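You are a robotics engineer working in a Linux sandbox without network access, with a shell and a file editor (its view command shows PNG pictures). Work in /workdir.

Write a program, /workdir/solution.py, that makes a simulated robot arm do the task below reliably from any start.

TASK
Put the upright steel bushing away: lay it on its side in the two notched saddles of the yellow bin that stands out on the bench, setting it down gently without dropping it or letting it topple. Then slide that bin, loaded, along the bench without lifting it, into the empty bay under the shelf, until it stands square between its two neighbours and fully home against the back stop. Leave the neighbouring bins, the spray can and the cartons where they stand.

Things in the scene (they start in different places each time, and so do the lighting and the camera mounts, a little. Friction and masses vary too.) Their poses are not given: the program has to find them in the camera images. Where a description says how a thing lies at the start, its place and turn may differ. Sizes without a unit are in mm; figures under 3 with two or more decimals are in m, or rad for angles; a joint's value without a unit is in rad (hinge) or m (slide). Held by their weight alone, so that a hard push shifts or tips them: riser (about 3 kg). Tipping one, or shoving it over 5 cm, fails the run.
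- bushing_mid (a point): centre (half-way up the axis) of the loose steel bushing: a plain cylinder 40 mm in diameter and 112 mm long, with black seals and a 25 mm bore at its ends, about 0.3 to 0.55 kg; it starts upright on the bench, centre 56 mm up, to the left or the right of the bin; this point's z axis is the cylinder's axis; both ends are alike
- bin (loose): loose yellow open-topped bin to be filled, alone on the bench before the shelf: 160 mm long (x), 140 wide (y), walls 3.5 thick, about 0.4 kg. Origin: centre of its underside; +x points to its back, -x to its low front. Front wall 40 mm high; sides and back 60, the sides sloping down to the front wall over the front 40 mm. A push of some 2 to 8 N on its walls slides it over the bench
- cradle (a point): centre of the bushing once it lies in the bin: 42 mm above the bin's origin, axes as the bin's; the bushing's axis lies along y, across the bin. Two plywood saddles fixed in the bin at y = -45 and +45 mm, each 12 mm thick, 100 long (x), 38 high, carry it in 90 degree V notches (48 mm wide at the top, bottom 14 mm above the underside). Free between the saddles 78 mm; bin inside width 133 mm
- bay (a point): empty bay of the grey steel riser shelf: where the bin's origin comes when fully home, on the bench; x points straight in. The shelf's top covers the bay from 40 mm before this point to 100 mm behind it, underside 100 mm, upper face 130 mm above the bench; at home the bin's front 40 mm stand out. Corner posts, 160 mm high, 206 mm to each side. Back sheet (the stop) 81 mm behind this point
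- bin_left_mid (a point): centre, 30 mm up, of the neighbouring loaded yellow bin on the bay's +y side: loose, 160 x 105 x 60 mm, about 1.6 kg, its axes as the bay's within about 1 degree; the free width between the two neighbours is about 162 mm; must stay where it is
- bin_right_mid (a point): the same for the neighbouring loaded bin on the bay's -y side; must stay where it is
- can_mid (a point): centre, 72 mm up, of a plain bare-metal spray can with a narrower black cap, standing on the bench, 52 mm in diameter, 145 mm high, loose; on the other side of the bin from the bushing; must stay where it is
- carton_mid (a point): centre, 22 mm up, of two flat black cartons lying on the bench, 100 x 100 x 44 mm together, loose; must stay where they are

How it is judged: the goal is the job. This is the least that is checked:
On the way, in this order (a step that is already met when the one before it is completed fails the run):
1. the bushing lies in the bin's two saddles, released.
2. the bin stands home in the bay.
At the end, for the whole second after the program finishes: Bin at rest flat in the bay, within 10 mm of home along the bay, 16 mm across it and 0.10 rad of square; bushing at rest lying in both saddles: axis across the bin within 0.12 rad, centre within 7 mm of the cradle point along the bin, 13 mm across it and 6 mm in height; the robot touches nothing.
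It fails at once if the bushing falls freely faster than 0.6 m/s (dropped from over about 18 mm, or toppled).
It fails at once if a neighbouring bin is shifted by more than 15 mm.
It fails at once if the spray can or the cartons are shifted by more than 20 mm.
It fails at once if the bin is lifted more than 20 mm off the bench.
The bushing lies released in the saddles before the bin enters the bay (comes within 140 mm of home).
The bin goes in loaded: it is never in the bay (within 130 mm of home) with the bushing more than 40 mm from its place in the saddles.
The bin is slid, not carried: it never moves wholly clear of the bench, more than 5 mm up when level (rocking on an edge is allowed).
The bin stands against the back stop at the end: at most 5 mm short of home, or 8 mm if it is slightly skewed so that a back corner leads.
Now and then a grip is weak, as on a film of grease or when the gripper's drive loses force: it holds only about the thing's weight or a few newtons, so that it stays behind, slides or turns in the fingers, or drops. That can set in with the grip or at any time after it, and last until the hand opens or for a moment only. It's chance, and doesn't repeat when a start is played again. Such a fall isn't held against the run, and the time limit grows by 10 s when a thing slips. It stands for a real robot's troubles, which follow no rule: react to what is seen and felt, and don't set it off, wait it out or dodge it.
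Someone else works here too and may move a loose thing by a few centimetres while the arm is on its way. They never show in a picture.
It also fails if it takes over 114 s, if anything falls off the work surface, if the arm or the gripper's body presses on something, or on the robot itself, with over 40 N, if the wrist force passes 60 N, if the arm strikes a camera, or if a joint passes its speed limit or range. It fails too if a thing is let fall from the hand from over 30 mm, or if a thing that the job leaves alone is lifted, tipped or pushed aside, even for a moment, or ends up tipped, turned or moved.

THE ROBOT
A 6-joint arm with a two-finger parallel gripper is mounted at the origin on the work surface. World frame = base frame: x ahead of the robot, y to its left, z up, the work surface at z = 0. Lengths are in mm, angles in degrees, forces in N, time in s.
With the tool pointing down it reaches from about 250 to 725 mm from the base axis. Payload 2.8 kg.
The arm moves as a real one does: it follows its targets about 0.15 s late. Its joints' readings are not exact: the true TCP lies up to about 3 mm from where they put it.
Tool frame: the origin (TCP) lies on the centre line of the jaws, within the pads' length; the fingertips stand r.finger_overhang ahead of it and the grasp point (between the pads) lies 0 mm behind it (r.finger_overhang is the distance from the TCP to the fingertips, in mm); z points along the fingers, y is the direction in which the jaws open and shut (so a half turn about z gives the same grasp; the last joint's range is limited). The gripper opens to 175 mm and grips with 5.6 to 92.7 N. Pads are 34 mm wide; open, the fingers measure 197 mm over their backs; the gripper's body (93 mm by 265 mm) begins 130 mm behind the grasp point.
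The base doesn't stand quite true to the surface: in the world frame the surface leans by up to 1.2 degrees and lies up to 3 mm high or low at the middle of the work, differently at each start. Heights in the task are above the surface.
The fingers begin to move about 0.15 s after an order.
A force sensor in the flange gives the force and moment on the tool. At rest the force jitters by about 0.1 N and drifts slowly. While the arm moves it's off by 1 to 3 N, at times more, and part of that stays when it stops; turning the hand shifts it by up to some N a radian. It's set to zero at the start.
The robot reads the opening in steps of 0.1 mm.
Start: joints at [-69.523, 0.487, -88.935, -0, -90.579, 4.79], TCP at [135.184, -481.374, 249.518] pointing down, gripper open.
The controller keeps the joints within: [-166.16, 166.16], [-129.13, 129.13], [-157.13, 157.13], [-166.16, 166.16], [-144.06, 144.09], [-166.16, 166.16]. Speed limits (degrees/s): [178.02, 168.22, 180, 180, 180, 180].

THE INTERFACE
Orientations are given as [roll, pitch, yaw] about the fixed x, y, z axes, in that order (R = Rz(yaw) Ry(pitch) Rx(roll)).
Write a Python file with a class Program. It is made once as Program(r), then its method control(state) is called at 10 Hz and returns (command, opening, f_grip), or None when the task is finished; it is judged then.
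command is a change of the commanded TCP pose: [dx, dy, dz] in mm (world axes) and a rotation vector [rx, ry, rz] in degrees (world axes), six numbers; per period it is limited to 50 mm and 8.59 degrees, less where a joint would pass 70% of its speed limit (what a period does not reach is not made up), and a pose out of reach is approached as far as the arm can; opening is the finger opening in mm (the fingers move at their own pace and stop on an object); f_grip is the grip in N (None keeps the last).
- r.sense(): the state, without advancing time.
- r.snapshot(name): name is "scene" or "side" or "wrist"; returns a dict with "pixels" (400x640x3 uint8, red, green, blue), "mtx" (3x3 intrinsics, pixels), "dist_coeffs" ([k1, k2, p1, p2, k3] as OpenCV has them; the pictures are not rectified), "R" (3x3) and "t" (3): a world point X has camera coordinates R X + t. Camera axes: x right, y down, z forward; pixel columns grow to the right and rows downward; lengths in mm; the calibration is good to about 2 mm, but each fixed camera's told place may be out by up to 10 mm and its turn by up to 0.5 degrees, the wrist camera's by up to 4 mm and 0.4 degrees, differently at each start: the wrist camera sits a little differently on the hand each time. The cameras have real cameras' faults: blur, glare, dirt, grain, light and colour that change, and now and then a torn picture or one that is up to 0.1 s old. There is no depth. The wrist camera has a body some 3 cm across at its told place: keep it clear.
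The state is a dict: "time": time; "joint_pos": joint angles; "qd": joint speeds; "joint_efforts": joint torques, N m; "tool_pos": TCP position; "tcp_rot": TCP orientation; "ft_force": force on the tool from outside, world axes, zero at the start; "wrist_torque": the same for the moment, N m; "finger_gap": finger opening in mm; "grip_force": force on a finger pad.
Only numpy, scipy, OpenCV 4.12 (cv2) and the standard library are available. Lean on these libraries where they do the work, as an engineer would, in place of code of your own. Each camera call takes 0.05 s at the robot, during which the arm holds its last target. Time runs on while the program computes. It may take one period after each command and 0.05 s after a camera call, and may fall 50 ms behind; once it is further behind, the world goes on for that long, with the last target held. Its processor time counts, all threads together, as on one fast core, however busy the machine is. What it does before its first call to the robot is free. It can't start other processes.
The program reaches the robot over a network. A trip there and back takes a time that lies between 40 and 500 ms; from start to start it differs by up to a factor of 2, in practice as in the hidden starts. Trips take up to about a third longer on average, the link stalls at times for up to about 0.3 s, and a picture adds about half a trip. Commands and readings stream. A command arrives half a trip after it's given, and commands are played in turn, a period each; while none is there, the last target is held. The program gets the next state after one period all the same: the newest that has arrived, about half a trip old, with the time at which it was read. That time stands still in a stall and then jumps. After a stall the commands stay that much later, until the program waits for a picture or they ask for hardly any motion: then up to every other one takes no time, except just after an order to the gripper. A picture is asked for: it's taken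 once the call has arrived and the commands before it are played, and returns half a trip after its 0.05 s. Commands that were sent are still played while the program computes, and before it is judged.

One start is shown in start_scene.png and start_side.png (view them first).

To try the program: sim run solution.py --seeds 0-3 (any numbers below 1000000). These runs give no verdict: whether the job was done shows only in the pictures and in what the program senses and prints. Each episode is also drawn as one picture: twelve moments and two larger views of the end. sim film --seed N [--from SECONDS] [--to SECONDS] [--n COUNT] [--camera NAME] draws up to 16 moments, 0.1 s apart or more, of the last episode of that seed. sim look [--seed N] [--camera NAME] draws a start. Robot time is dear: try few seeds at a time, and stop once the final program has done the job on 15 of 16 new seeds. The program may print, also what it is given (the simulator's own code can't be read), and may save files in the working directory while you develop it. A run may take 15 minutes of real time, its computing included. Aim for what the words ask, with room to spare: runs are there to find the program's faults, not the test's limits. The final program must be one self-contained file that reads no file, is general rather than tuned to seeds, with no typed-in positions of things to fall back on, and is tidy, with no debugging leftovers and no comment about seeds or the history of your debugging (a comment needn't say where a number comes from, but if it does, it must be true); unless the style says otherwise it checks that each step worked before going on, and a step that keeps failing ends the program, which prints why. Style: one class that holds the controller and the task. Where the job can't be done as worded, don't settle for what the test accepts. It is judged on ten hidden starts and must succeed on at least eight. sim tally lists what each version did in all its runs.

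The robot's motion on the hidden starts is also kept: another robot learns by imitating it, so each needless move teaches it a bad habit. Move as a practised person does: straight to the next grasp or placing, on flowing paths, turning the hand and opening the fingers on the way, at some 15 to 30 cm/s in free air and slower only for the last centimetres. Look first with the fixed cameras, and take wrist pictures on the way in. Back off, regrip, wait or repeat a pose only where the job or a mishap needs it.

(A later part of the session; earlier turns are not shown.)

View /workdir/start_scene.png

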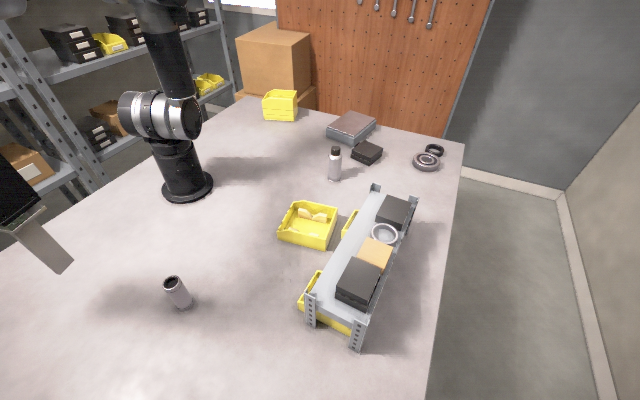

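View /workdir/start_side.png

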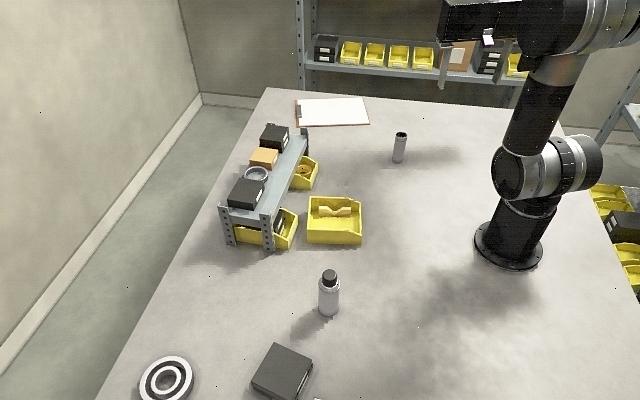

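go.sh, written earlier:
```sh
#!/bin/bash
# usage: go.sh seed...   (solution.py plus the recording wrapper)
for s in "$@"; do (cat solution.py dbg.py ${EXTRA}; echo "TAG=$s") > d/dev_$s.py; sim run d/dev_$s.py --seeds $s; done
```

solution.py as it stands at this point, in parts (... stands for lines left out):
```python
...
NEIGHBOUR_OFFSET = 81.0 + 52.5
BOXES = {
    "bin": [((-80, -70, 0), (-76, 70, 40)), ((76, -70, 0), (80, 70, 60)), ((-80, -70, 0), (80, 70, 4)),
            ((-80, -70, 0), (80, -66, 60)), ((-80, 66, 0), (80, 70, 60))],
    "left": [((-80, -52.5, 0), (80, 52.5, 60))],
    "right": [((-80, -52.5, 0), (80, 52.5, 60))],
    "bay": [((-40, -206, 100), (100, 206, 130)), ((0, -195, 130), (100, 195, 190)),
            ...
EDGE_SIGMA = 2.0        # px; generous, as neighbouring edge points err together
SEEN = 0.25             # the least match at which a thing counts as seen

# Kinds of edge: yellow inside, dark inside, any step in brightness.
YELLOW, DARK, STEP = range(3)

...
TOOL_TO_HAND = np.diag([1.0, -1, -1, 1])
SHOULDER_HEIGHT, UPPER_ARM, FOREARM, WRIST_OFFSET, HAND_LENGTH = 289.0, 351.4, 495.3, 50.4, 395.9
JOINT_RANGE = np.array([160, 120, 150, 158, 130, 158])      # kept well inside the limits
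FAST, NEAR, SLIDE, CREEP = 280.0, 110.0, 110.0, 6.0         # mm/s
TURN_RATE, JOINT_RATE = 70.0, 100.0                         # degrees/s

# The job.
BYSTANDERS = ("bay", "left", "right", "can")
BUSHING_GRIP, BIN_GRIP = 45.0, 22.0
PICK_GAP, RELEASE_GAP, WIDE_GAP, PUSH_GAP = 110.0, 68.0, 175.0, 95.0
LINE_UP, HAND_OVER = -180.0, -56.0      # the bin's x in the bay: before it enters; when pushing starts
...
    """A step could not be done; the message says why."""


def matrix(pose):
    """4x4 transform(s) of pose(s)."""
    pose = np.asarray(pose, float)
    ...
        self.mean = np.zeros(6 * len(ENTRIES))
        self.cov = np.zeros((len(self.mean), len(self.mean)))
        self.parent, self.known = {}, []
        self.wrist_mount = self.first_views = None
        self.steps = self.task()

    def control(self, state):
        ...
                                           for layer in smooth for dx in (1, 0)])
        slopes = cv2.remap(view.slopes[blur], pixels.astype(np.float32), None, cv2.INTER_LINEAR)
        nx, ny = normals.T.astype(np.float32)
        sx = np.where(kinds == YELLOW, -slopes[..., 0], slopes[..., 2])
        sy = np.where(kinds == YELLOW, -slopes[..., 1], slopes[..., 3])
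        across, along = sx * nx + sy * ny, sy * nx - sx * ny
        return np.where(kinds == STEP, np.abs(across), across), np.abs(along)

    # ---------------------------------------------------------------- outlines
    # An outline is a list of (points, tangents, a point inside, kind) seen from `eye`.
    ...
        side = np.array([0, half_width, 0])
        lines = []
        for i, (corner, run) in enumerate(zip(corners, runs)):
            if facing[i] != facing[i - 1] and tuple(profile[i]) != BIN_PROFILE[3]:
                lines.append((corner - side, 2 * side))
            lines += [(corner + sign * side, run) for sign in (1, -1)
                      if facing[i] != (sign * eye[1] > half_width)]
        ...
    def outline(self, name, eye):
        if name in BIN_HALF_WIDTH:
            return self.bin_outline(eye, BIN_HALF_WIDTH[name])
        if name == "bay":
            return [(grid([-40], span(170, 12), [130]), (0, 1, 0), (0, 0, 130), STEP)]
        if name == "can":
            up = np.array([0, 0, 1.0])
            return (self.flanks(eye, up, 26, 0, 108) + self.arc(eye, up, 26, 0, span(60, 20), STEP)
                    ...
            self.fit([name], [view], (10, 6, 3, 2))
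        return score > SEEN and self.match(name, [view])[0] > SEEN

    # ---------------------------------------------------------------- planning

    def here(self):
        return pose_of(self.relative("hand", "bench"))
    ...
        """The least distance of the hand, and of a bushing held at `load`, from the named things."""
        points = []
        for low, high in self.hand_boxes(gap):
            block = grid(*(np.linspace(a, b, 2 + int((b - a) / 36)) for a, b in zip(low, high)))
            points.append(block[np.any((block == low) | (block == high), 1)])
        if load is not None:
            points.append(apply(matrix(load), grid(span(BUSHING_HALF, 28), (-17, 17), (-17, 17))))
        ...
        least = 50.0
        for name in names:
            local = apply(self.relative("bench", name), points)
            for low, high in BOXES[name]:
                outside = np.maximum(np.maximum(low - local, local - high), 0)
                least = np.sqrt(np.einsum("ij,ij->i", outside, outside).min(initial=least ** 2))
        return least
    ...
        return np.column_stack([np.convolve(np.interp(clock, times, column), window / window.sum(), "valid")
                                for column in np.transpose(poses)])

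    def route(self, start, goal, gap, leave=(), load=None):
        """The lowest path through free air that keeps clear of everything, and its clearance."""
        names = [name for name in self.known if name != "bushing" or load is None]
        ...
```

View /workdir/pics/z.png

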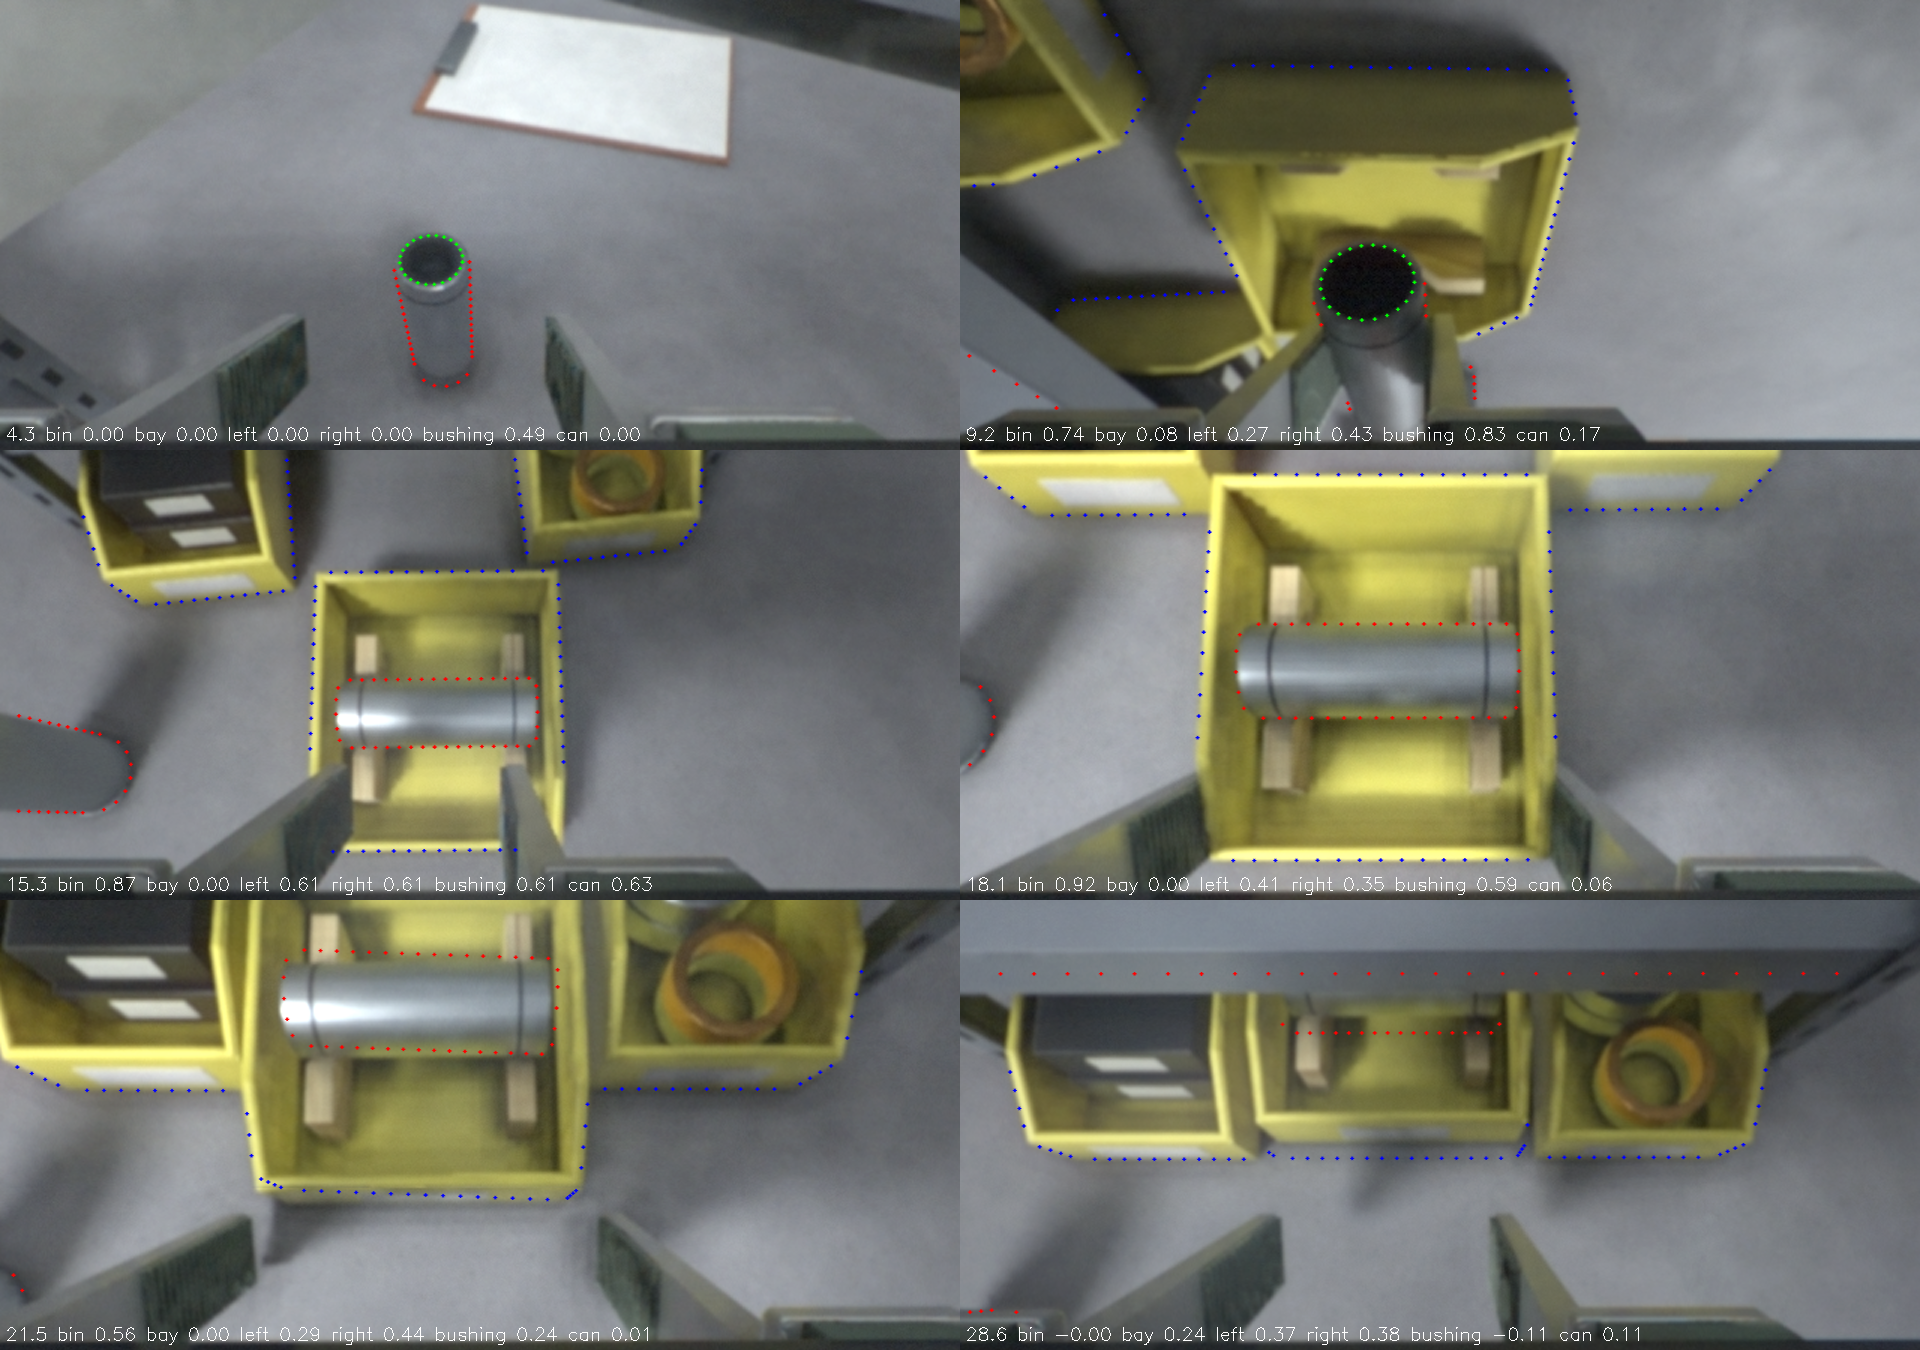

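```bash
cd /workdir; python3 - <<'E'
h=open('head.py').read()
h=h.replace('''((-80, 66, 0), (80, 70, 60))],''','''((-80, 66, 0), (80, 70, 60))]
           + [((x, y, 0), (x + 26, y + 12, 38)) for x in (-50, 24) for y in (-51, 39)],''')
h=h.replace("280.0, 110.0, 110.0, 6.0 ","280.0, 120.0, 130.0, 4.0 ")
a=h.index("BUSHING_GRIP,");b=h.index("def matrix(")
h=h[:a]+'''BUSHING_GRIP, BIN_GRIP, LIGHT_GRIP = 30.0, 22.0, 10.0
PICK_GAP, NARROW_GAP, WIDE_GAP, PUSH_GAP = 110.0, 62.0, 175.0, 95.0
LIFT, HOVER = 90.0, 70.0                # straight up from the grasp; above the saddles
LINE_UP, HAND_OVER = -180.0, -56.0      # the bin's x in the bay: before it enters; when pushing starts
SENSOR_LEVER = 0.265                    # m from the force sensor to the grasp point
ATTEMPTS = 4


class Failure(Exception):
    """The job cannot go on; the message says why."""


class Mishap(Exception):
    """A step went wrong in a way that another try may mend."""


'''+h[b:]
h=h.replace("# Kinds of edge: yellow inside, dark inside, any step in brightness.","# Kinds of edge: yellow inside, dark inside, and metal (any step in brightness, or yellow outside).")
h=h.replace("STEP","METAL")
open('head.py','w').write(h)

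s=open('see.py').read().replace("STEP","METAL")
s=s.replace('''        sx = np.where(kinds == YELLOW, -slopes[..., 0], slopes[..., 2])
        sy = np.where(kinds == YELLOW, -slopes[..., 1], slopes[..., 3])
        across, along = sx * nx + sy * ny, sy * nx - sx * ny
        return np.where(kinds == METAL, np.abs(across), across), np.abs(along)
''','''        yellower = slopes[..., 0] * nx + slopes[..., 1] * ny
        brighter = slopes[..., 2] * nx + slopes[..., 3] * ny
        across = np.where(kinds == METAL, np.maximum(np.abs(brighter), yellower),
                          np.where(kinds == YELLOW, -yellower, brighter))
        along = np.where(kinds == YELLOW, slopes[..., 1] * nx - slopes[..., 0] * ny,
                         slopes[..., 3] * nx - slopes[..., 2] * ny)
        return across, np.abs(along)
''')
s=s.replace('''        if name == "bay":
            return [(grid([-40], span(170, 12), [130]), (0, 1, 0), (0, 0, 130), METAL)]
''','')
s=s.replace('''            if facing[i] != facing[i - 1] and tuple(profile[i]) != BIN_PROFILE[3]:
''','''            # The top is open at the knee; a front seen edge-on blurs into its rim.
            unclear = i == 3 or (i in (0, 4) and -0.2 < unit(eye - corner)[0] < 0)
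            if facing[i] != facing[i - 1] and not unclear:
''')
s+='''
    def refind(self, name, views, turns=(0,)):
        """Look for a thing around its known place, in case it has moved; say whether it is seen."""
        before = self.pose(name)
        score = self.search(name, views, before + grid([0], [0], [0], turns, [0], [0]),
                            grid(span(66, 3), span(66, 3), [0]), 2.5)
        found = self.pose(name)
        self.mean[SLOT[name]] = before
        if score < SEEN:
            return False
        if np.linalg.norm((found - before)[:2]) > 10 or abs(found[3] - before[3]) > 3:
            self.guess(name, found, (np.diag(self.cov)[SLOT[name]] > 0) * np.array([8, 8, 5, 4, 4, 0]))
        self.fit([name], views, (10, 6, 3, 2))
        return self.match(name, views)[0] > SEEN

    def see_bin(self, view):
        """Update the bin, what it carries and its neighbours; say whether the bin is seen."""
        if not self.refind("bin", [view], span(16, 4)):
            return False
        self.fit(["left", "right"] + ["bushing"] * (self.parent["bushing"] == "bin"), [view])
        return True

    def see_load(self, views):
        """Find the bushing between the fingers, however it has slid or turned."""
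        turns = grid([0], [0], [0], [0], span(90, 6), [0])
        self.search("bushing", views, turns, grid(span(60, 3), [0], span(60, 3)), 1.8)
        self.guess("bushing", self.pose("bushing"), (5, 0.3, 5, 0.3, 5, 0), "hand")
        self.fit(["bushing"], views)
        return self.match("bushing", views)[0] > SEEN

    def see_fallen(self, views):
        """Find the bushing anywhere: search where the fixed cameras see new edges, and in the bin."""
        self.known.remove("bushing")
        self.refind("bin", views, span(16, 4))
        xs, ys = span(300, 6), span(600, 6)
        places, change = grid(xs, ys, [BUSHING_RADIUS]), 0
        for now, first in zip(views, self.first_views):
            new, old = (cv2.morphologyEx(cv2.blur(view.layers[1], (3, 3)), cv2.MORPH_GRADIENT, np.ones((3, 3)))
                        for view in (now, first))
            pixels = self.project(now, apply(self.relative("bench", now.name, now), places)).astype(np.float32)
            gain = cv2.remap((new - cv2.dilate(old, np.ones((3, 3)))).clip(0, 0.2),
                             pixels.reshape(len(xs), len(ys), 2), None, cv2.INTER_LINEAR)
            covered = self.hidden("bushing", now, self.frame(now.name, now)[:3, 3], apply(self.frame("bench"), places))
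            change = change + np.sqrt(cv2.GaussianBlur(gain * ~covered.reshape(gain.shape), (0, 0), 4)).ravel()
        self.known.append("bushing")
        self.guess("bushing", np.zeros(6))
        trials = []
        for _ in range(6):
            x, y, _ = places[change.argmax()]
            change[np.abs(places[:, :2] - (x, y)).max(1) < 70] = 0
            for poses in (grid([x], [y], [BUSHING_RADIUS], np.arange(0, 180, 10), [0], [0]),
                          grid([x], [y], [BUSHING_HALF], [0], [-90], [0])):
                trials.append((self.search("bushing", views, poses, grid(span(55, 5), span(55, 5), [0]), 1.8),
                               self.pose("bushing")))
        x, y = self.pose("bin")[:2]
        for pitch, yaws in ((0, np.arange(0, 180, 12)), (-20, span(180, 15)), (-40, span(180, 15)), (-90, [0])):
            trials.append((self.search("bushing", views, grid([x], [y], [56], yaws, [pitch], [0]),
                                       grid(span(70, 7), span(63, 7), span(32, 8)), 2.5), self.pose("bushing")))
        results, saved = [], (self.mean.copy(), self.cov.copy())
        for _, pose in sorted(trials, key=lambda trial: -trial[0])[:6]:
            self.mean, self.cov = saved[0].copy(), saved[1].copy()
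            in_bin = np.abs(pose[:2] - (x, y)).max() < 85
            self.guess("bushing", pose, (6, 6, 6 * in_bin, 6 * (pose[4] > -60), 8 * (in_bin and pose[4] > -60), 0))
            self.fit(["bushing"], views, (8, 6, 4, 3, 2))
            results.append((self.match("bushing", views)[0], self.mean, self.cov))
        score, self.mean, self.cov = max(results, key=lambda result: result[0])
        return score > SEEN

    def in_saddles(self):
        place = self.relative("bushing", "bin")
        return np.all(np.abs(place[:3, 3] - (0, 0, CRADLE_HEIGHT)) < (5, 12, 5)) and abs(place[1, 0]) > 0.995
'''
open('see.py','w').write(s)

t=open('act.py').read()
t=t[t.index("\n    # ---------------------------------------------------------------- planning"):t.index("    def route(")]
t=t.replace('''            block = grid(*(np.linspace(a, b, 2 + int((b - a) / 36)) for a, b in zip(low, high)))
''','''            pitch = 12 if low[2] < 0 else 36
            block = grid(*(np.linspace(a, b, 2 + int((b - a) / pitch)) for a, b in zip(low, high)))
''').replace("pitch = 12","spacing = 12").replace("/ pitch)","/ spacing)")
t=t.replace('''            for low, high in BOXES[name]:
''','''            local = local[np.all((local > np.min(BOXES[name], (0, 1)) - least)
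                                 & (local < np.max(BOXES[name], (0, 1)) + least), 1)]
            for low, high in BOXES[name]:
''')
t+='''    def route(self, start, goal, gap, rise=0.0, load=None):
        """The lowest path that rises `rise`, then keeps clear of everything: (clearance, path)."""
        names = [name for name in self.known if name != "bushing" or load is None]
        first = raised(start, rise)
        best = -1, None
        for height in (0, 150, 190, 230, 280):
            vias = (first + share * (goal - first) for share in (0.25, 0.75))
            legs = [(raised(via, max(0, height - via[2])), FAST) for via in vias]
            path = self.trajectory(start, [(first, NEAR)] + legs + [(goal, FAST)])
            if not self.reachable(path) or np.abs(np.diff(self.joints(path), axis=0)).max() > JOINT_RATE * PERIOD:
                continue
            free = path[np.argmax(path[:, 2] >= first[2] - 10):]
            room = self.clearance(np.vstack([free[::2], goal]), gap, names, load)
            if room > best[0] + 2:
                best = room, path
            if room > 22:
                break
        return best

    def cradle_pose(self, load, side):
        """The hand pose that lays a bushing held at `load` in the saddles."""
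        return self.at("bin", (0, 0, CRADLE_HEIGHT, 90 * side, 0, 0), pose_of(np.linalg.inv(matrix(load))))

    def room_at(self, path, gap):
        """Clearance of a final approach; the bin, being measured closely, needs less of it."""
        if not self.reachable(path):
            return 0.0
        return min(self.clearance(path, gap, BYSTANDERS), 3 * self.clearance(path, gap, ["bin"]))

    def plan_pick(self):
        """Choose the grasp and the side to lay from: least joint travel with room to spare."""
        bushing = self.pose("bushing")
        upright = bushing[4] < -60
        gap, depth = (PICK_GAP, 4.0) if upright else (NARROW_GAP, -1.0)
        turns = (product(span(150, 15), (-45, -52, -60)) if upright else
                 product((bushing[3] + np.array([180, 360])) % 360 - 180, (0, -20, 20)))
        plans = []
        for (yaw, pitch), side in product(turns, (1, -1)):
            slope = bushing[4] * (1 if upright else np.cos(np.radians(yaw - bushing[3])))
            load = np.array([0, 0, depth, 0, slope - pitch, 0])
            grasp, approach = (pose_of(matrix(np.r_[bushing[:3], yaw, pitch, 0]) @ matrix((0, 0, back, 0, 0, 0)))
                               for back in (-depth, 92))
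            plans.append(SimpleNamespace(grasp=grasp, approach=approach, load=load, side=side, gap=gap,
                                         lay=self.cradle_pose(load, side)))
        start, after = self.here(), self.at("bin", (-60, 0, 100, 0, -15, 0))
        stops = np.array([(start, plan.approach, plan.grasp, plan.lay, after) for plan in plans])
        joints = self.joints(stops.reshape(-1, 6)).reshape(len(plans), -1, 6)
        effort = np.linalg.norm(np.diff(joints, axis=1), axis=2).sum(1)
        most, best = 4, None
        for plan in (plans[i] for i in np.argsort(effort)):
            room = self.room_at(np.linspace(plan.approach, plan.grasp, 4), gap)
            if room > most:
                room = min(room, self.room_at(np.array([plan.lay, raised(plan.lay, HOVER)]), NARROW_GAP))
            if room > most:
                way_in, plan.path = self.route(start, plan.approach, gap)
                way_on, _ = self.route(plan.grasp, raised(plan.lay, HOVER), 2 * BUSHING_RADIUS, LIFT, plan.load)
                room = min(room, way_in, way_on)
            if room > most:
                most, best = room, plan
            if most > 18:
                break
        if best is None:
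            raise Failure("there is no clear way to take the bushing to the bin")
        return best

    def plan_hold(self):
        """The hand's pose in the bin for sliding it: leaning back, to see ahead, as far as room allows."""
        holds = [np.array([-58.0, 0, height, 0, pitch, 0]) for height, pitch in ((27, -18), (32, -9), (38, 0))]
        rooms = []
        for hold in holds:
            path = np.linspace(self.at("bin", hold), self.at("bay", (LINE_UP, 0, 0, 0, 0, 0), hold), 5)
            rooms.append(min(self.clearance(path, WIDE_GAP, BYSTANDERS), 15) * self.reachable(path))
        if max(rooms) < 3:
            raise Failure("there is no room for the hand to slide the bin")
        return holds[np.argmax(rooms)]

    # ---------------------------------------------------------------- moving

    def follow(self, path, until=None):
        """Play a path; return True if `until` cut it short."""
        for target in self.frame("bench") @ matrix(path):
            yield target
            if until and until():
                return True
        return False

    def move(self, *legs, until=None):
        return (yield from self.follow(self.trajectory(self.here(), legs), until))

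    def travel(self, goal, gap, rise=0.0):
        """Take the empty hand through free air, setting the fingers on the way."""
        start = self.here()
        room, path = self.route(start, goal, gap, rise)
        if room < 3:
            raise Failure("there is no clear way for the hand")
        clear = np.argmax(path[:, 2] >= start[2] + rise - 10) + 1
        yield from self.follow(path[:clear])
        self.opening = gap
        yield from self.follow(np.vstack([path[clear:], goal]))

    def wait(self, seconds, until=None):
        return (yield from self.follow(np.tile(self.here(), (round(seconds / PERIOD), 1)), until))

    def felt(self):
        """The hand's pose on the bench as last read; it trails the commanded one."""
        return pose_of(np.linalg.inv(self.frame("bench")) @ self.hand())

    def touch(self, legs, end, speed=CREEP, until=None):
        """Go through `legs`, then creep towards `end` until it resists; say whether it did."""
        brink = legs[-1][0]
        direction = unit((end - brink)[:3])
        history = []

        def resisted():
            history.append(-self.state["ft_force"] @ self.frame("bench")[:3, :3] @ direction)
            creeping = (self.felt() - brink)[:3] @ direction > -1.5
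            return ((creeping and history[-1] - np.median(history[-7:]) > 2.2)
                    or history[-1] - history[0] > 16 or (until and until()))

        met = (yield from self.move(*legs, (end, speed), until=resisted)) or (yield from self.wait(0.6, resisted))
        if met:
            ahead = (self.here() - self.felt())[:3] @ direction
            yield from self.follow([self.here() - np.r_[ahead * direction, 0, 0, 0]])
        return met

    def slide(self, *legs):
        """Move the held bin, yielding up and down so that it stays lightly on the bench."""
        give = self.felt()[2] - self.here()[2]
        for pose in self.trajectory(self.here(), legs):
            force = self.state["ft_force"] - self.free_force
            give = np.clip(give + 0.012 * np.clip(force[2] - 3, -8, 15), -3, 4)
            yield self.frame("bench") @ matrix(raised(pose, give))
            if not self.holds(2 * BIN_HALF_WIDTH["bin"], 3):
                raise Mishap("the bin turned in the fingers")
            if np.linalg.norm(force[:2]) > 24:
                raise Mishap("the bin met resistance")

    def holds(self, width, slack=5):
        return abs(self.state["finger_gap"] - width) < slack

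    def close(self, width, grip):
        """Close the fingers; say whether they hold something of this width firmly."""
        self.opening, self.grip = 0.0, grip
        firm = yield from self.wait(1.6, lambda: self.state["grip_force"] > 0.6 * grip and self.holds(width, 3))
        return firm

    def let_go(self, gap):
        held = self.state["finger_gap"]
        self.opening = gap
        yield from self.wait(1.5, lambda: self.state["finger_gap"] > min(held + 2, gap - 2))

    def look(self, test):
        """Take a wrist picture that passes `test`, trying again in case one is torn."""
        yield self.command
        return any(test(self.picture("wrist")) for _ in range(2))

    def all_views(self):
        return [self.picture(name) for name in FIXED_CAMERAS + ("wrist",)]

    # ---------------------------------------------------------------- the task

    def task(self):
        if not any(self.survey() for _ in range(ATTEMPTS)):
            raise Failure("the fixed cameras do not show the bin, its neighbours and the bushing")
        yield from self.persist(self.load_bin, self.recover_bushing)
        yield from self.persist(self.start_bin_in, self.recover_bin)
        yield from self.persist(self.push_bin_home)
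        print("Done: the loaded bin stands home in its bay.")

    def persist(self, step, recover=None):
        for tries_left in reversed(range(ATTEMPTS)):
            try:
                return (yield from step())
            except Mishap as mishap:
                if not tries_left:
                    raise Failure(f"{mishap}, on the last of {ATTEMPTS} tries") from None
                print(f"{self.state['time']:.1f} s: {mishap}; trying again")
            if recover:
                yield from recover()

    def load_bin(self):
        """Lay the bushing in the saddles and end above the bin's front, having seen it there."""
        if not self.in_saddles():
            plan = yield from self.pick()
            yield from self.carry(plan)
            yield from self.lay(plan)
        self.guess("bushing", (0, 0, CRADLE_HEIGHT, 90, 0, 0), (0.5, 4, 0.5, 0.5, 0.5, 0), "bin")
        self.loosen("bin", (3, 1, 0, 1, 0, 0))
        rise = max(0.0, 105 - self.here()[2])
        yield from self.travel(self.at("bin", raised(self.plan_hold(), 85)), WIDE_GAP, rise)
        if not (yield from self.look(lambda view: self.see_bin(view) and self.match("bushing", [view])[0] > 0.5)):
            raise Mishap("the bushing is not seen in the saddles")

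    def pick(self):
        for _ in range(ATTEMPTS):
            plan, planned = self.plan_pick(), self.pose("bushing")
            self.opening = plan.gap
            yield from self.follow(plan.path)
            turns = (0,) if planned[4] < -60 else span(16, 4)
            if not (yield from self.look(lambda view: self.refind("bushing", [view], turns))):
                raise Mishap("the bushing is not where it was")
            shift = self.pose("bushing") - planned
            if np.linalg.norm(shift[:3]) < 14:
                break
        else:
            raise Mishap("the bushing does not stay put")
        plan.grasp, plan.approach = (pose + shift * (1, 1, 1, 1, 0, 0) for pose in (plan.grasp, plan.approach))
        yield from self.move(((plan.approach + plan.grasp) / 2, 1.5 * NEAR), (plan.grasp, NEAR))
        if not (yield from self.close(2 * BUSHING_RADIUS, BUSHING_GRIP)):
            yield from self.withdraw(plan.gap)
            raise Mishap("the fingers did not close firmly on the bushing")
        return plan

    def withdraw(self, gap):
        yield from self.let_go(gap)
        yield from self.move((self.at("hand", (0, 0, 92, 0, 0, 0)), NEAR))

    def dropped(self):
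        return self.state["finger_gap"] < 2 * BUSHING_RADIUS - 8

    def carry(self, plan):
        """Lift the bushing, making sure by its weight that it comes along, and bring it over the bin."""
        stood, weights = self.pose("bushing"), []
        lever = np.cross(-SENSOR_LEVER * self.command[:3, 2], (0, 0, -1))
        signature = np.r_[0, 0, -1, 10 * lever]     # force and tenfold moment per newton of load

        def wrench():
            return np.r_[self.state["ft_force"], 10 * self.state["wrist_torque"]]

        def lost():
            if 6 < self.felt()[2] - plan.grasp[2] < 50 and self.here()[2] < plan.grasp[2] + LIFT:
                weights.append((wrench() - empty) @ signature / (signature @ signature))
            return self.dropped() or (len(weights) > 1 and max(weights) < 1.0)

        empty = np.r_[self.free_force, 10 * self.free_torque]
        hover = raised(self.cradle_pose(plan.load, plan.side), HOVER)
        room, path = self.route(self.here(), hover, 2 * BUSHING_RADIUS, LIFT, plan.load)
        if room < 3:
            raise Failure("there is no clear way to carry the bushing to the bin")
        if (yield from self.follow(path, lost)):
            if self.dropped():
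                raise Mishap("the bushing slipped out of the fingers")
            yield from self.withdraw(plan.gap)
            raise Mishap("the bushing stayed behind")
        self.guess("bushing", plan.load, (2, 0.3, 2, 0.3, 1.5, 0), "hand")
        plan.stood = stood

    def lay(self, plan):
        def as_grasped(view):
            if not self.see_bin(view):
                return False
            self.fit(["bushing"], [view])
            return self.match("bushing", [view])[0] > 0.55

        if not (yield from self.look(as_grasped)):
            views = self.all_views()
            if self.dropped():
                raise Mishap("the bushing slipped out of the fingers")
            if not (self.see_load(views) and self.refind("bin", views, span(16, 4))):
                raise Failure("the bin and the bushing in the hand cannot be made out")
        lay = self.cradle_pose(self.pose("bushing"), plan.side)
        if self.room_at(np.array([lay, raised(lay, HOVER)]), NARROW_GAP) < 6:
            yield from self.put_back(plan)
            raise Mishap("the bushing has moved too far in the fingers to be laid")
        over = raised(lay, max(45.0, self.here()[2] - lay[2] - 25))
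        met = yield from self.touch([(over, NEAR), (raised(lay, 12), NEAR), (raised(lay, 3.5), 40)],
                                    raised(lay, -8), until=self.dropped)
        if self.dropped():
            raise Mishap("the bushing slipped out of the fingers")
        if not met or self.here()[2] > lay[2] + 10:
            yield from self.move((raised(lay, HOVER), NEAR))
            yield from self.put_back(plan)
            raise Mishap("the bushing did not come down in the saddles")
        yield from self.let_go(NARROW_GAP)

    def put_back(self, plan):
        """Stand the held bushing on the bench again, to take it anew."""
        load = self.pose("bushing")
        place = np.r_[plan.stood[:2], BUSHING_HALF]
        for turn, pitch in product((0, 30, -30, 60, -60), (-90, 90)):
            pose = pose_of(matrix(np.r_[place, plan.grasp[3] + turn, pitch, 0]) @ np.linalg.inv(matrix(load)))
            if abs(pose[4]) < 66 and abs(pose[5]) < 10 and self.room_at(pose[None], PICK_GAP) > 8:
                room, path = self.route(self.here(), raised(pose, 60), 2 * BUSHING_RADIUS, 20, load)
                if room > 8:
                    break
        else:
            raise Failure("there is no place to put the bushing down for a new grasp")
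        if not (yield from self.follow(path, self.dropped)):
            yield from self.touch([(raised(pose, 12), NEAR)], raised(pose, -25), 2 * CREEP, self.dropped)
            yield from self.withdraw(PICK_GAP)
            self.guess("bushing", np.r_[place, 0, -90, 0])

    def recover_bushing(self):
        """Find the bushing again: in front of the hand, or else from higher up with all cameras."""
        if self.dropped():
            self.opening = NARROW_GAP
        elif self.parent["bushing"] == "bench" and self.pose("bushing")[4] < -60:
            if (yield from self.look(lambda view: self.refind("bushing", [view]))):
                return
        self.known.remove("bushing")
        start = self.here()
        yield from self.travel(np.r_[start[:2], 240, np.clip(start[3], -90, 90), 0, 0], PICK_GAP, 40)
        self.known.append("bushing")
        for _ in range(ATTEMPTS):
            yield from self.wait(0.6)
            if self.see_fallen(self.all_views()):
                return
        raise Failure("the bushing cannot be found")

    def start_bin_in(self):
        """Take the bin by its sides, line it up, slide it in as far as the fingers can go, and back off."""
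        hold = self.plan_hold()
        grasp = self.at("bin", hold)
        yield from self.move((raised(grasp, 55), 1.5 * NEAR), (grasp, NEAR))
        if not (yield from self.close(2 * BIN_HALF_WIDTH["bin"], BIN_GRIP)):
            raise Mishap("the fingers did not close firmly on the bin")
        depth = pose_of(self.relative("bin", "bay"))[0]
        depth = LINE_UP if depth < -2 * BIN_HALF_LENGTH else min(depth, HAND_OVER)
        yield from self.slide((self.in_bay(depth, hold), SLIDE))
        self.expect_bin(depth)
        if not (yield from self.look(self.see_bin)):
            raise Mishap("the bin is not seen in the hand")
        off = pose_of(self.relative("bin", "bay")) - (depth, 0, 0, 0, 0, 0)
        if np.any(np.abs(off[[0, 1, 3]]) > (12, 12, 5)):
            raise Mishap("the bin slipped while being lined up")
        hold = pose_of(self.relative("hand", "bin")) * (1, 1, 0, 1, 0, 0) + hold * (0, 0, 1, 0, 1, 0)
        hold[2] = self.here()[2]
        entry = min(depth + 10, HAND_OVER)
        hand_over = min(HAND_OVER, HAND_OVER - 58 - hold[0])
        yield from self.slide((self.in_bay(entry, hold), SLIDE / 2), (self.in_bay(hand_over, hold), SLIDE))
        self.expect_bin(hand_over)
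        yield from self.let_go(2 * BIN_HALF_WIDTH["bin"] + 16)
        yield from self.move((self.push_pose(hand_over - 12), NEAR))
        self.opening = PUSH_GAP
        if not (yield from self.look(self.see_bin)) or pose_of(self.relative("bin", "bay"))[0] < hand_over - 8:
            raise Mishap("the bin stayed behind")

    def in_bay(self, depth, hand):
        """The hand's pose for its pose `hand` in a bin that stands square at `depth` in the bay."""
        return self.at("bay", (depth, 0, 0, 0, 0, 0), hand)

    def push_pose(self, depth):
        """The fingertips' leading corners against the front of a bin at `depth`."""
        lean = np.radians(18)
        lead = self.r.finger_overhang * np.sin(lean) + 17 * np.cos(lean)
        return self.in_bay(depth, (-BIN_HALF_LENGTH - lead, 0, 27, 0, -np.degrees(lean), 0))

    def expect_bin(self, depth):
        self.guess("bin", self.in_bay(depth, np.zeros(6)) * (1, 1, 0, 1, 0, 0), (4, 4, 0, 2, 0, 0))

    def recover_bin(self):
        """Let go, rise, and find the bin again."""
        yield from self.let_go(WIDE_GAP - 10)
        above = self.here()
        above[2] = 112
        yield from self.move((above, NEAR))
        self.opening = WIDE_GAP
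        views = self.all_views()
        start, known = self.pose("bin"), self.known
        self.known = [name for name in known if name != "bushing"]
        self.search("bin", views, start + grid([-30], [0], [0], span(42, 6), [0], [0]),
                    grid(span(110, 5), span(200, 5), [0]), 2.5)
        self.known = known
        self.guess("bin", self.pose("bin"))
        if not self.refind("bin", views, span(4, 2)):
            raise Failure("the bin cannot be found")
        yield from self.travel(self.at("bin", raised(self.plan_hold(), 85)), WIDE_GAP)
        if not (yield from self.look(self.see_bin)):
            raise Failure("the bin cannot be found")

    def push_bin_home(self):
        """Push with both fingertips until the stop is felt, back away, and see that the bin is home."""
        depth = pose_of(self.relative("bin", "bay"))[0]
        legs = [(self.push_pose(depth - 6), NEAR), (self.push_pose(max(depth - 4, -14)), 80)]
        met = yield from self.touch(legs + [(self.push_pose(-3), 30)], self.push_pose(12))
        yield from self.move((self.push_pose(-10), NEAR), (raised(self.push_pose(-40), 45), NEAR))
        self.expect_bin(0)
        if not (yield from self.look(self.see_bin)):
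            raise Failure("the bin is not seen in the bay")
        place = pose_of(self.relative("bin", "bay"))
        if not met or place[0] < -3 or abs(place[3]) > 4:
            raise Mishap("the bin is not square against the back stop")
'''
t=t.replace('''        firm = yield from self.wait(1.6, lambda: self.state["grip_force"] > 0.6 * grip and self.holds(width, 3))
        return firm
''','''
        def firm():
            if self.state["finger_gap"] > width + 12:
                self.unloaded = self.wrench()
            return self.state["grip_force"] > 0.6 * grip and self.holds(width, 3)

        return (yield from self.wait(1.6, firm))
''')
t=t.replace('''        def wrench():
            return np.r_[self.state["ft_force"], 10 * self.state["wrist_torque"]]

''','').replace("(wrench() - empty)","(self.wrench() - self.unloaded)").replace("        empty = np.r_[self.free_force, 10 * self.free_torque]\n","")
t=t.replace('self.state["ft_force"] - self.free_force','(self.wrench() - self.unloaded)[:3]')
t=t.replace('''    def touch(''','''    def wrench(self):
        """Force, and the moment as a force at 0.1 m, so that the two are about equally noisy."""
        return np.r_[self.state["ft_force"], self.state["wrist_torque"] / 0.1]

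    def touch(''').replace("np.r_[0, 0, -1, 10 * lever]     # force and tenfold moment per newton of load","np.r_[0, 0, -1, lever / 0.1]     # the wrench per newton of load")
open('act.py','w').write(t)
i=open('init.py').read().replace("self.wrist_mount = self.first_views = None","self.wrist_mount = self.first_views = None\n        self.unloaded = self.wrench()")
open('init.py','w').write(i)
E
cat head.py init.py see.py act.py > solution.py; rm head.py init.py see.py act.py
cat >> dbg.py <<'E'
    def touch(s,legs,end,*a,**k):
        m=yield from _Base.touch(s,legs,end,*a,**k)
        d=unit((end-legs[-1][0])[:3]); print('  touch',m,'%.1f past brink'%((s.here()-legs[-1][0])[:3]@d),'t=%.1f'%s.state['time']); return m
    def look(s,test):
        def t2(v):
            ok=test(v)
            print('  look %.1f'%s.state['time'],ok,' '.join('%s %.2f'%(n,s.match(n,[v])[0]) for n in ('bin','bushing')),'bin',pose_of(s.relative('bin','bay'))[[0,1,3]],'bu',s.parent['bushing'],s.pose('bushing')[:5]); return ok
        return (yield from _Base.look(s,t2))
E
./go.sh 0 2 5 6
```

```text
seed 0: ran (45.08 s, 1.38 s of it while the program computed)
  peaks (forces smoothed over 0.04 s; joint_speed as a share of its limit): {'wrist_N': 13.52, 'joint_speed': 0.4}
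  printed:
      look 5.5 True bin 0.00 bushing 0.78 bin [-204.4 -142.    -3.9] bu bench [ 58.6 304.3  56.    0.  -90. ]
      look 10.6 True bin 0.69 bushing 0.80 bin [-201.8 -144.1   -3.8] bu hand [ -0.2   0.    4.3  -0.  -45.6]
      touch True 1.1 past brink t=12.5
      look 16.5 True bin 0.63 bushing 0.61 bin [-200.4 -145.    -3.6] bu bin [ 0.   0.4 42.  90.   0. ]
      look 20.2 True bin 0.57 bushing 0.81 bin [-182.3   -2.2   -0.1] bu bin [-0.1  0.7 42.  90.   0. ]
      look 23.7 True bin 0.33 bushing 0.20 bin [-52.7  -2.1  -3.7] bu bin [-0.1  0.8 42.  90.   0. ]
      touch True 5.7 past brink t=27.2
      look 28.8 True bin 0.41 bushing 0.00 bin [11.3 -5.9 -4.9] bu bin [-0.1  0.8 42.  90.   0. ]
    28.8 s: the bin is not square against the back stop; trying again
      touch True 6.8 past brink t=32.3
      look 33.8 True bin 0.38 bushing 0.00 bin [12.1 -5.3 -4.5] bu bin [-0.1  0.8 42.  90.  -0. ]
    33.8 s: the bin is not square against the back stop; trying again
      touch True 7.2 past brink t=37.3
      look 38.7 True bin 0.39 bushing 0.00 bin [11.6 -4.2 -4.3] bu bin [-0.1  0.8 42.  90.  -0. ]
    38.7 s: the bin is not square against the back stop; trying again
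      touch True 6.7 past brink t=42.1
      look 43.6 True bin 0.41 bushing 0.00 bin [11.5 -4.4 -4.9] bu bin [-0.1  0.8 42.  90.  -0. ]
    Stopped: the bin is not square against the back stop, on the last of 4 tries
seed 0 drawn, picture: /workdir/pics/film_21_0.png
1 run
seed 2: ran (30.17 s, 1.96 s of it while the program computed)
  peaks (forces smoothed over 0.04 s; joint_speed as a share of its limit): {'wrist_N': 13.36, 'joint_speed': 0.51}; upsets: ['bushing was moved 19 mm at 3.1 s']
  printed:
      look 3.9 True bin 0.33 bushing 0.78 bin [-203.7  -65.6    8.6] bu bench [  61.  -269.4   56.     0.   -90. ]
      look 5.1 True bin 0.39 bushing 0.79 bin [-203.8  -65.6    8.6] bu bench [  62.  -268.6   56.     0.   -90. ]
      look 10.2 False bin 0.66 bushing 0.38 bin [-200.9  -68.4    8.1] bu hand [ -0.5  -0.1   3.8  -0.  -45.4]
      look 10.6 False bin 0.67 bushing 0.41 bin [-200.8  -68.2    8.2] bu hand [ -0.4  -0.1   3.8  -0.  -45.4]
      touch True 2.0 past brink t=14.1
      look 17.8 True bin 0.87 bushing 0.76 bin [-201.2  -68.3    8.4] bu bin [-0.1 -1.  42.  90.   0. ]
      look 21.0 True bin 0.83 bushing 0.79 bin [-179.8   -1.     0.2] bu bin [-0.2 -1.1 41.9 90.   0. ]
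      look 24.1 True bin 0.44 bushing 0.72 bin [-56.2   0.3   0. ] bu bin [-0.3 -1.1 41.8 90.   0. ]
      touch True 5.1 past brink t=27.3
      look 28.7 True bin 0.41 bushing 0.00 bin [11.7 -5.8  0.3] bu bin [-0.3 -1.1 41.8 90.   0. ]
    Done: the loaded bin stands home in its bay.
seed 2 drawn, picture: /workdir/pics/film_22_2.png
1 run
seed 5: ran (28.29 s, 1.28 s of it while the program computed)
  peaks (forces smoothed over 0.04 s; joint_speed as a share of its limit): {'wrist_N': 10.84, 'joint_speed': 0.4}
  printed:
      look 5.0 True bin 0.00 bushing 0.59 bin [-212.5  131.9   12.6] bu bench [-50.1 224.   56.    0.  -90. ]
      look 9.8 True bin 0.88 bushing 0.89 bin [-210.8  131.7   12.2] bu hand [ -1.3  -0.    2.9  -0.  -44.4]
      touch True 2.4 past brink t=12.0
      look 15.8 True bin 0.93 bushing 0.88 bin [-209.1  130.6   12.4] bu bin [-0.1  0.  42.  90.   0. ]
      look 19.2 True bin 0.91 bushing 0.85 bin [-181.4    1.5    0.1] bu bin [-0.1  0.2 41.9 90.   0. ]
      look 22.3 True bin 0.51 bushing 0.89 bin [-56.8  -2.7   0. ] bu bin [-0.2  0.3 41.9 90.   0. ]
      touch True 5.7 past brink t=25.5
      look 26.8 True bin 0.38 bushing 0.00 bin [12.6 -6.6  0.1] bu bin [-0.2  0.3 41.9 90.   0. ]
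    Done: the loaded bin stands home in its bay.
seed 5 drawn, picture: /workdir/pics/film_23_5.png
1 run
seed 6: ran (30.05 s, 1.09 s of it while the program computed)
  peaks (forces smoothed over 0.04 s; joint_speed as a share of its limit): {'wrist_N': 12.29, 'joint_speed': 0.4}
  printed:
      look 5.1 True bin 0.00 bushing 0.69 bin [-224.5  190.7   10.2] bu bench [-76.  287.6  56.    0.  -90. ]
      look 10.1 True bin 0.73 bushing 0.63 bin [-221.2  190.1    9.7] bu hand [  0.1  -0.    4.6  -0.  -45.5]
      touch True 4.7 past brink t=13.0
      look 17.0 True bin 0.79 bushing 0.54 bin [-219.8  188.9    9.5] bu bin [ 0.  2. 42. 90.  0.]
      look 21.0 True bin 0.81 bushing 0.52 bin [-181.3    1.4    0.3] bu bin [ 0.1  2.3 42.  90.   0. ]
      look 24.2 True bin 0.49 bushing 0.98 bin [-57.7  -2.5  -0. ] bu bin [ 0.1  2.3 42.  90.   0. ]
      touch True 4.4 past brink t=27.1
      look 28.6 True bin 0.26 bushing 0.40 bin [0.9 0.1 0.2] bu bin [ 0.   2.3 41.9 90.   0. ]
    Done: the loaded bin stands home in its bay.
seed 6 drawn, picture: /workdir/pics/film_24_6.png
1 run
```

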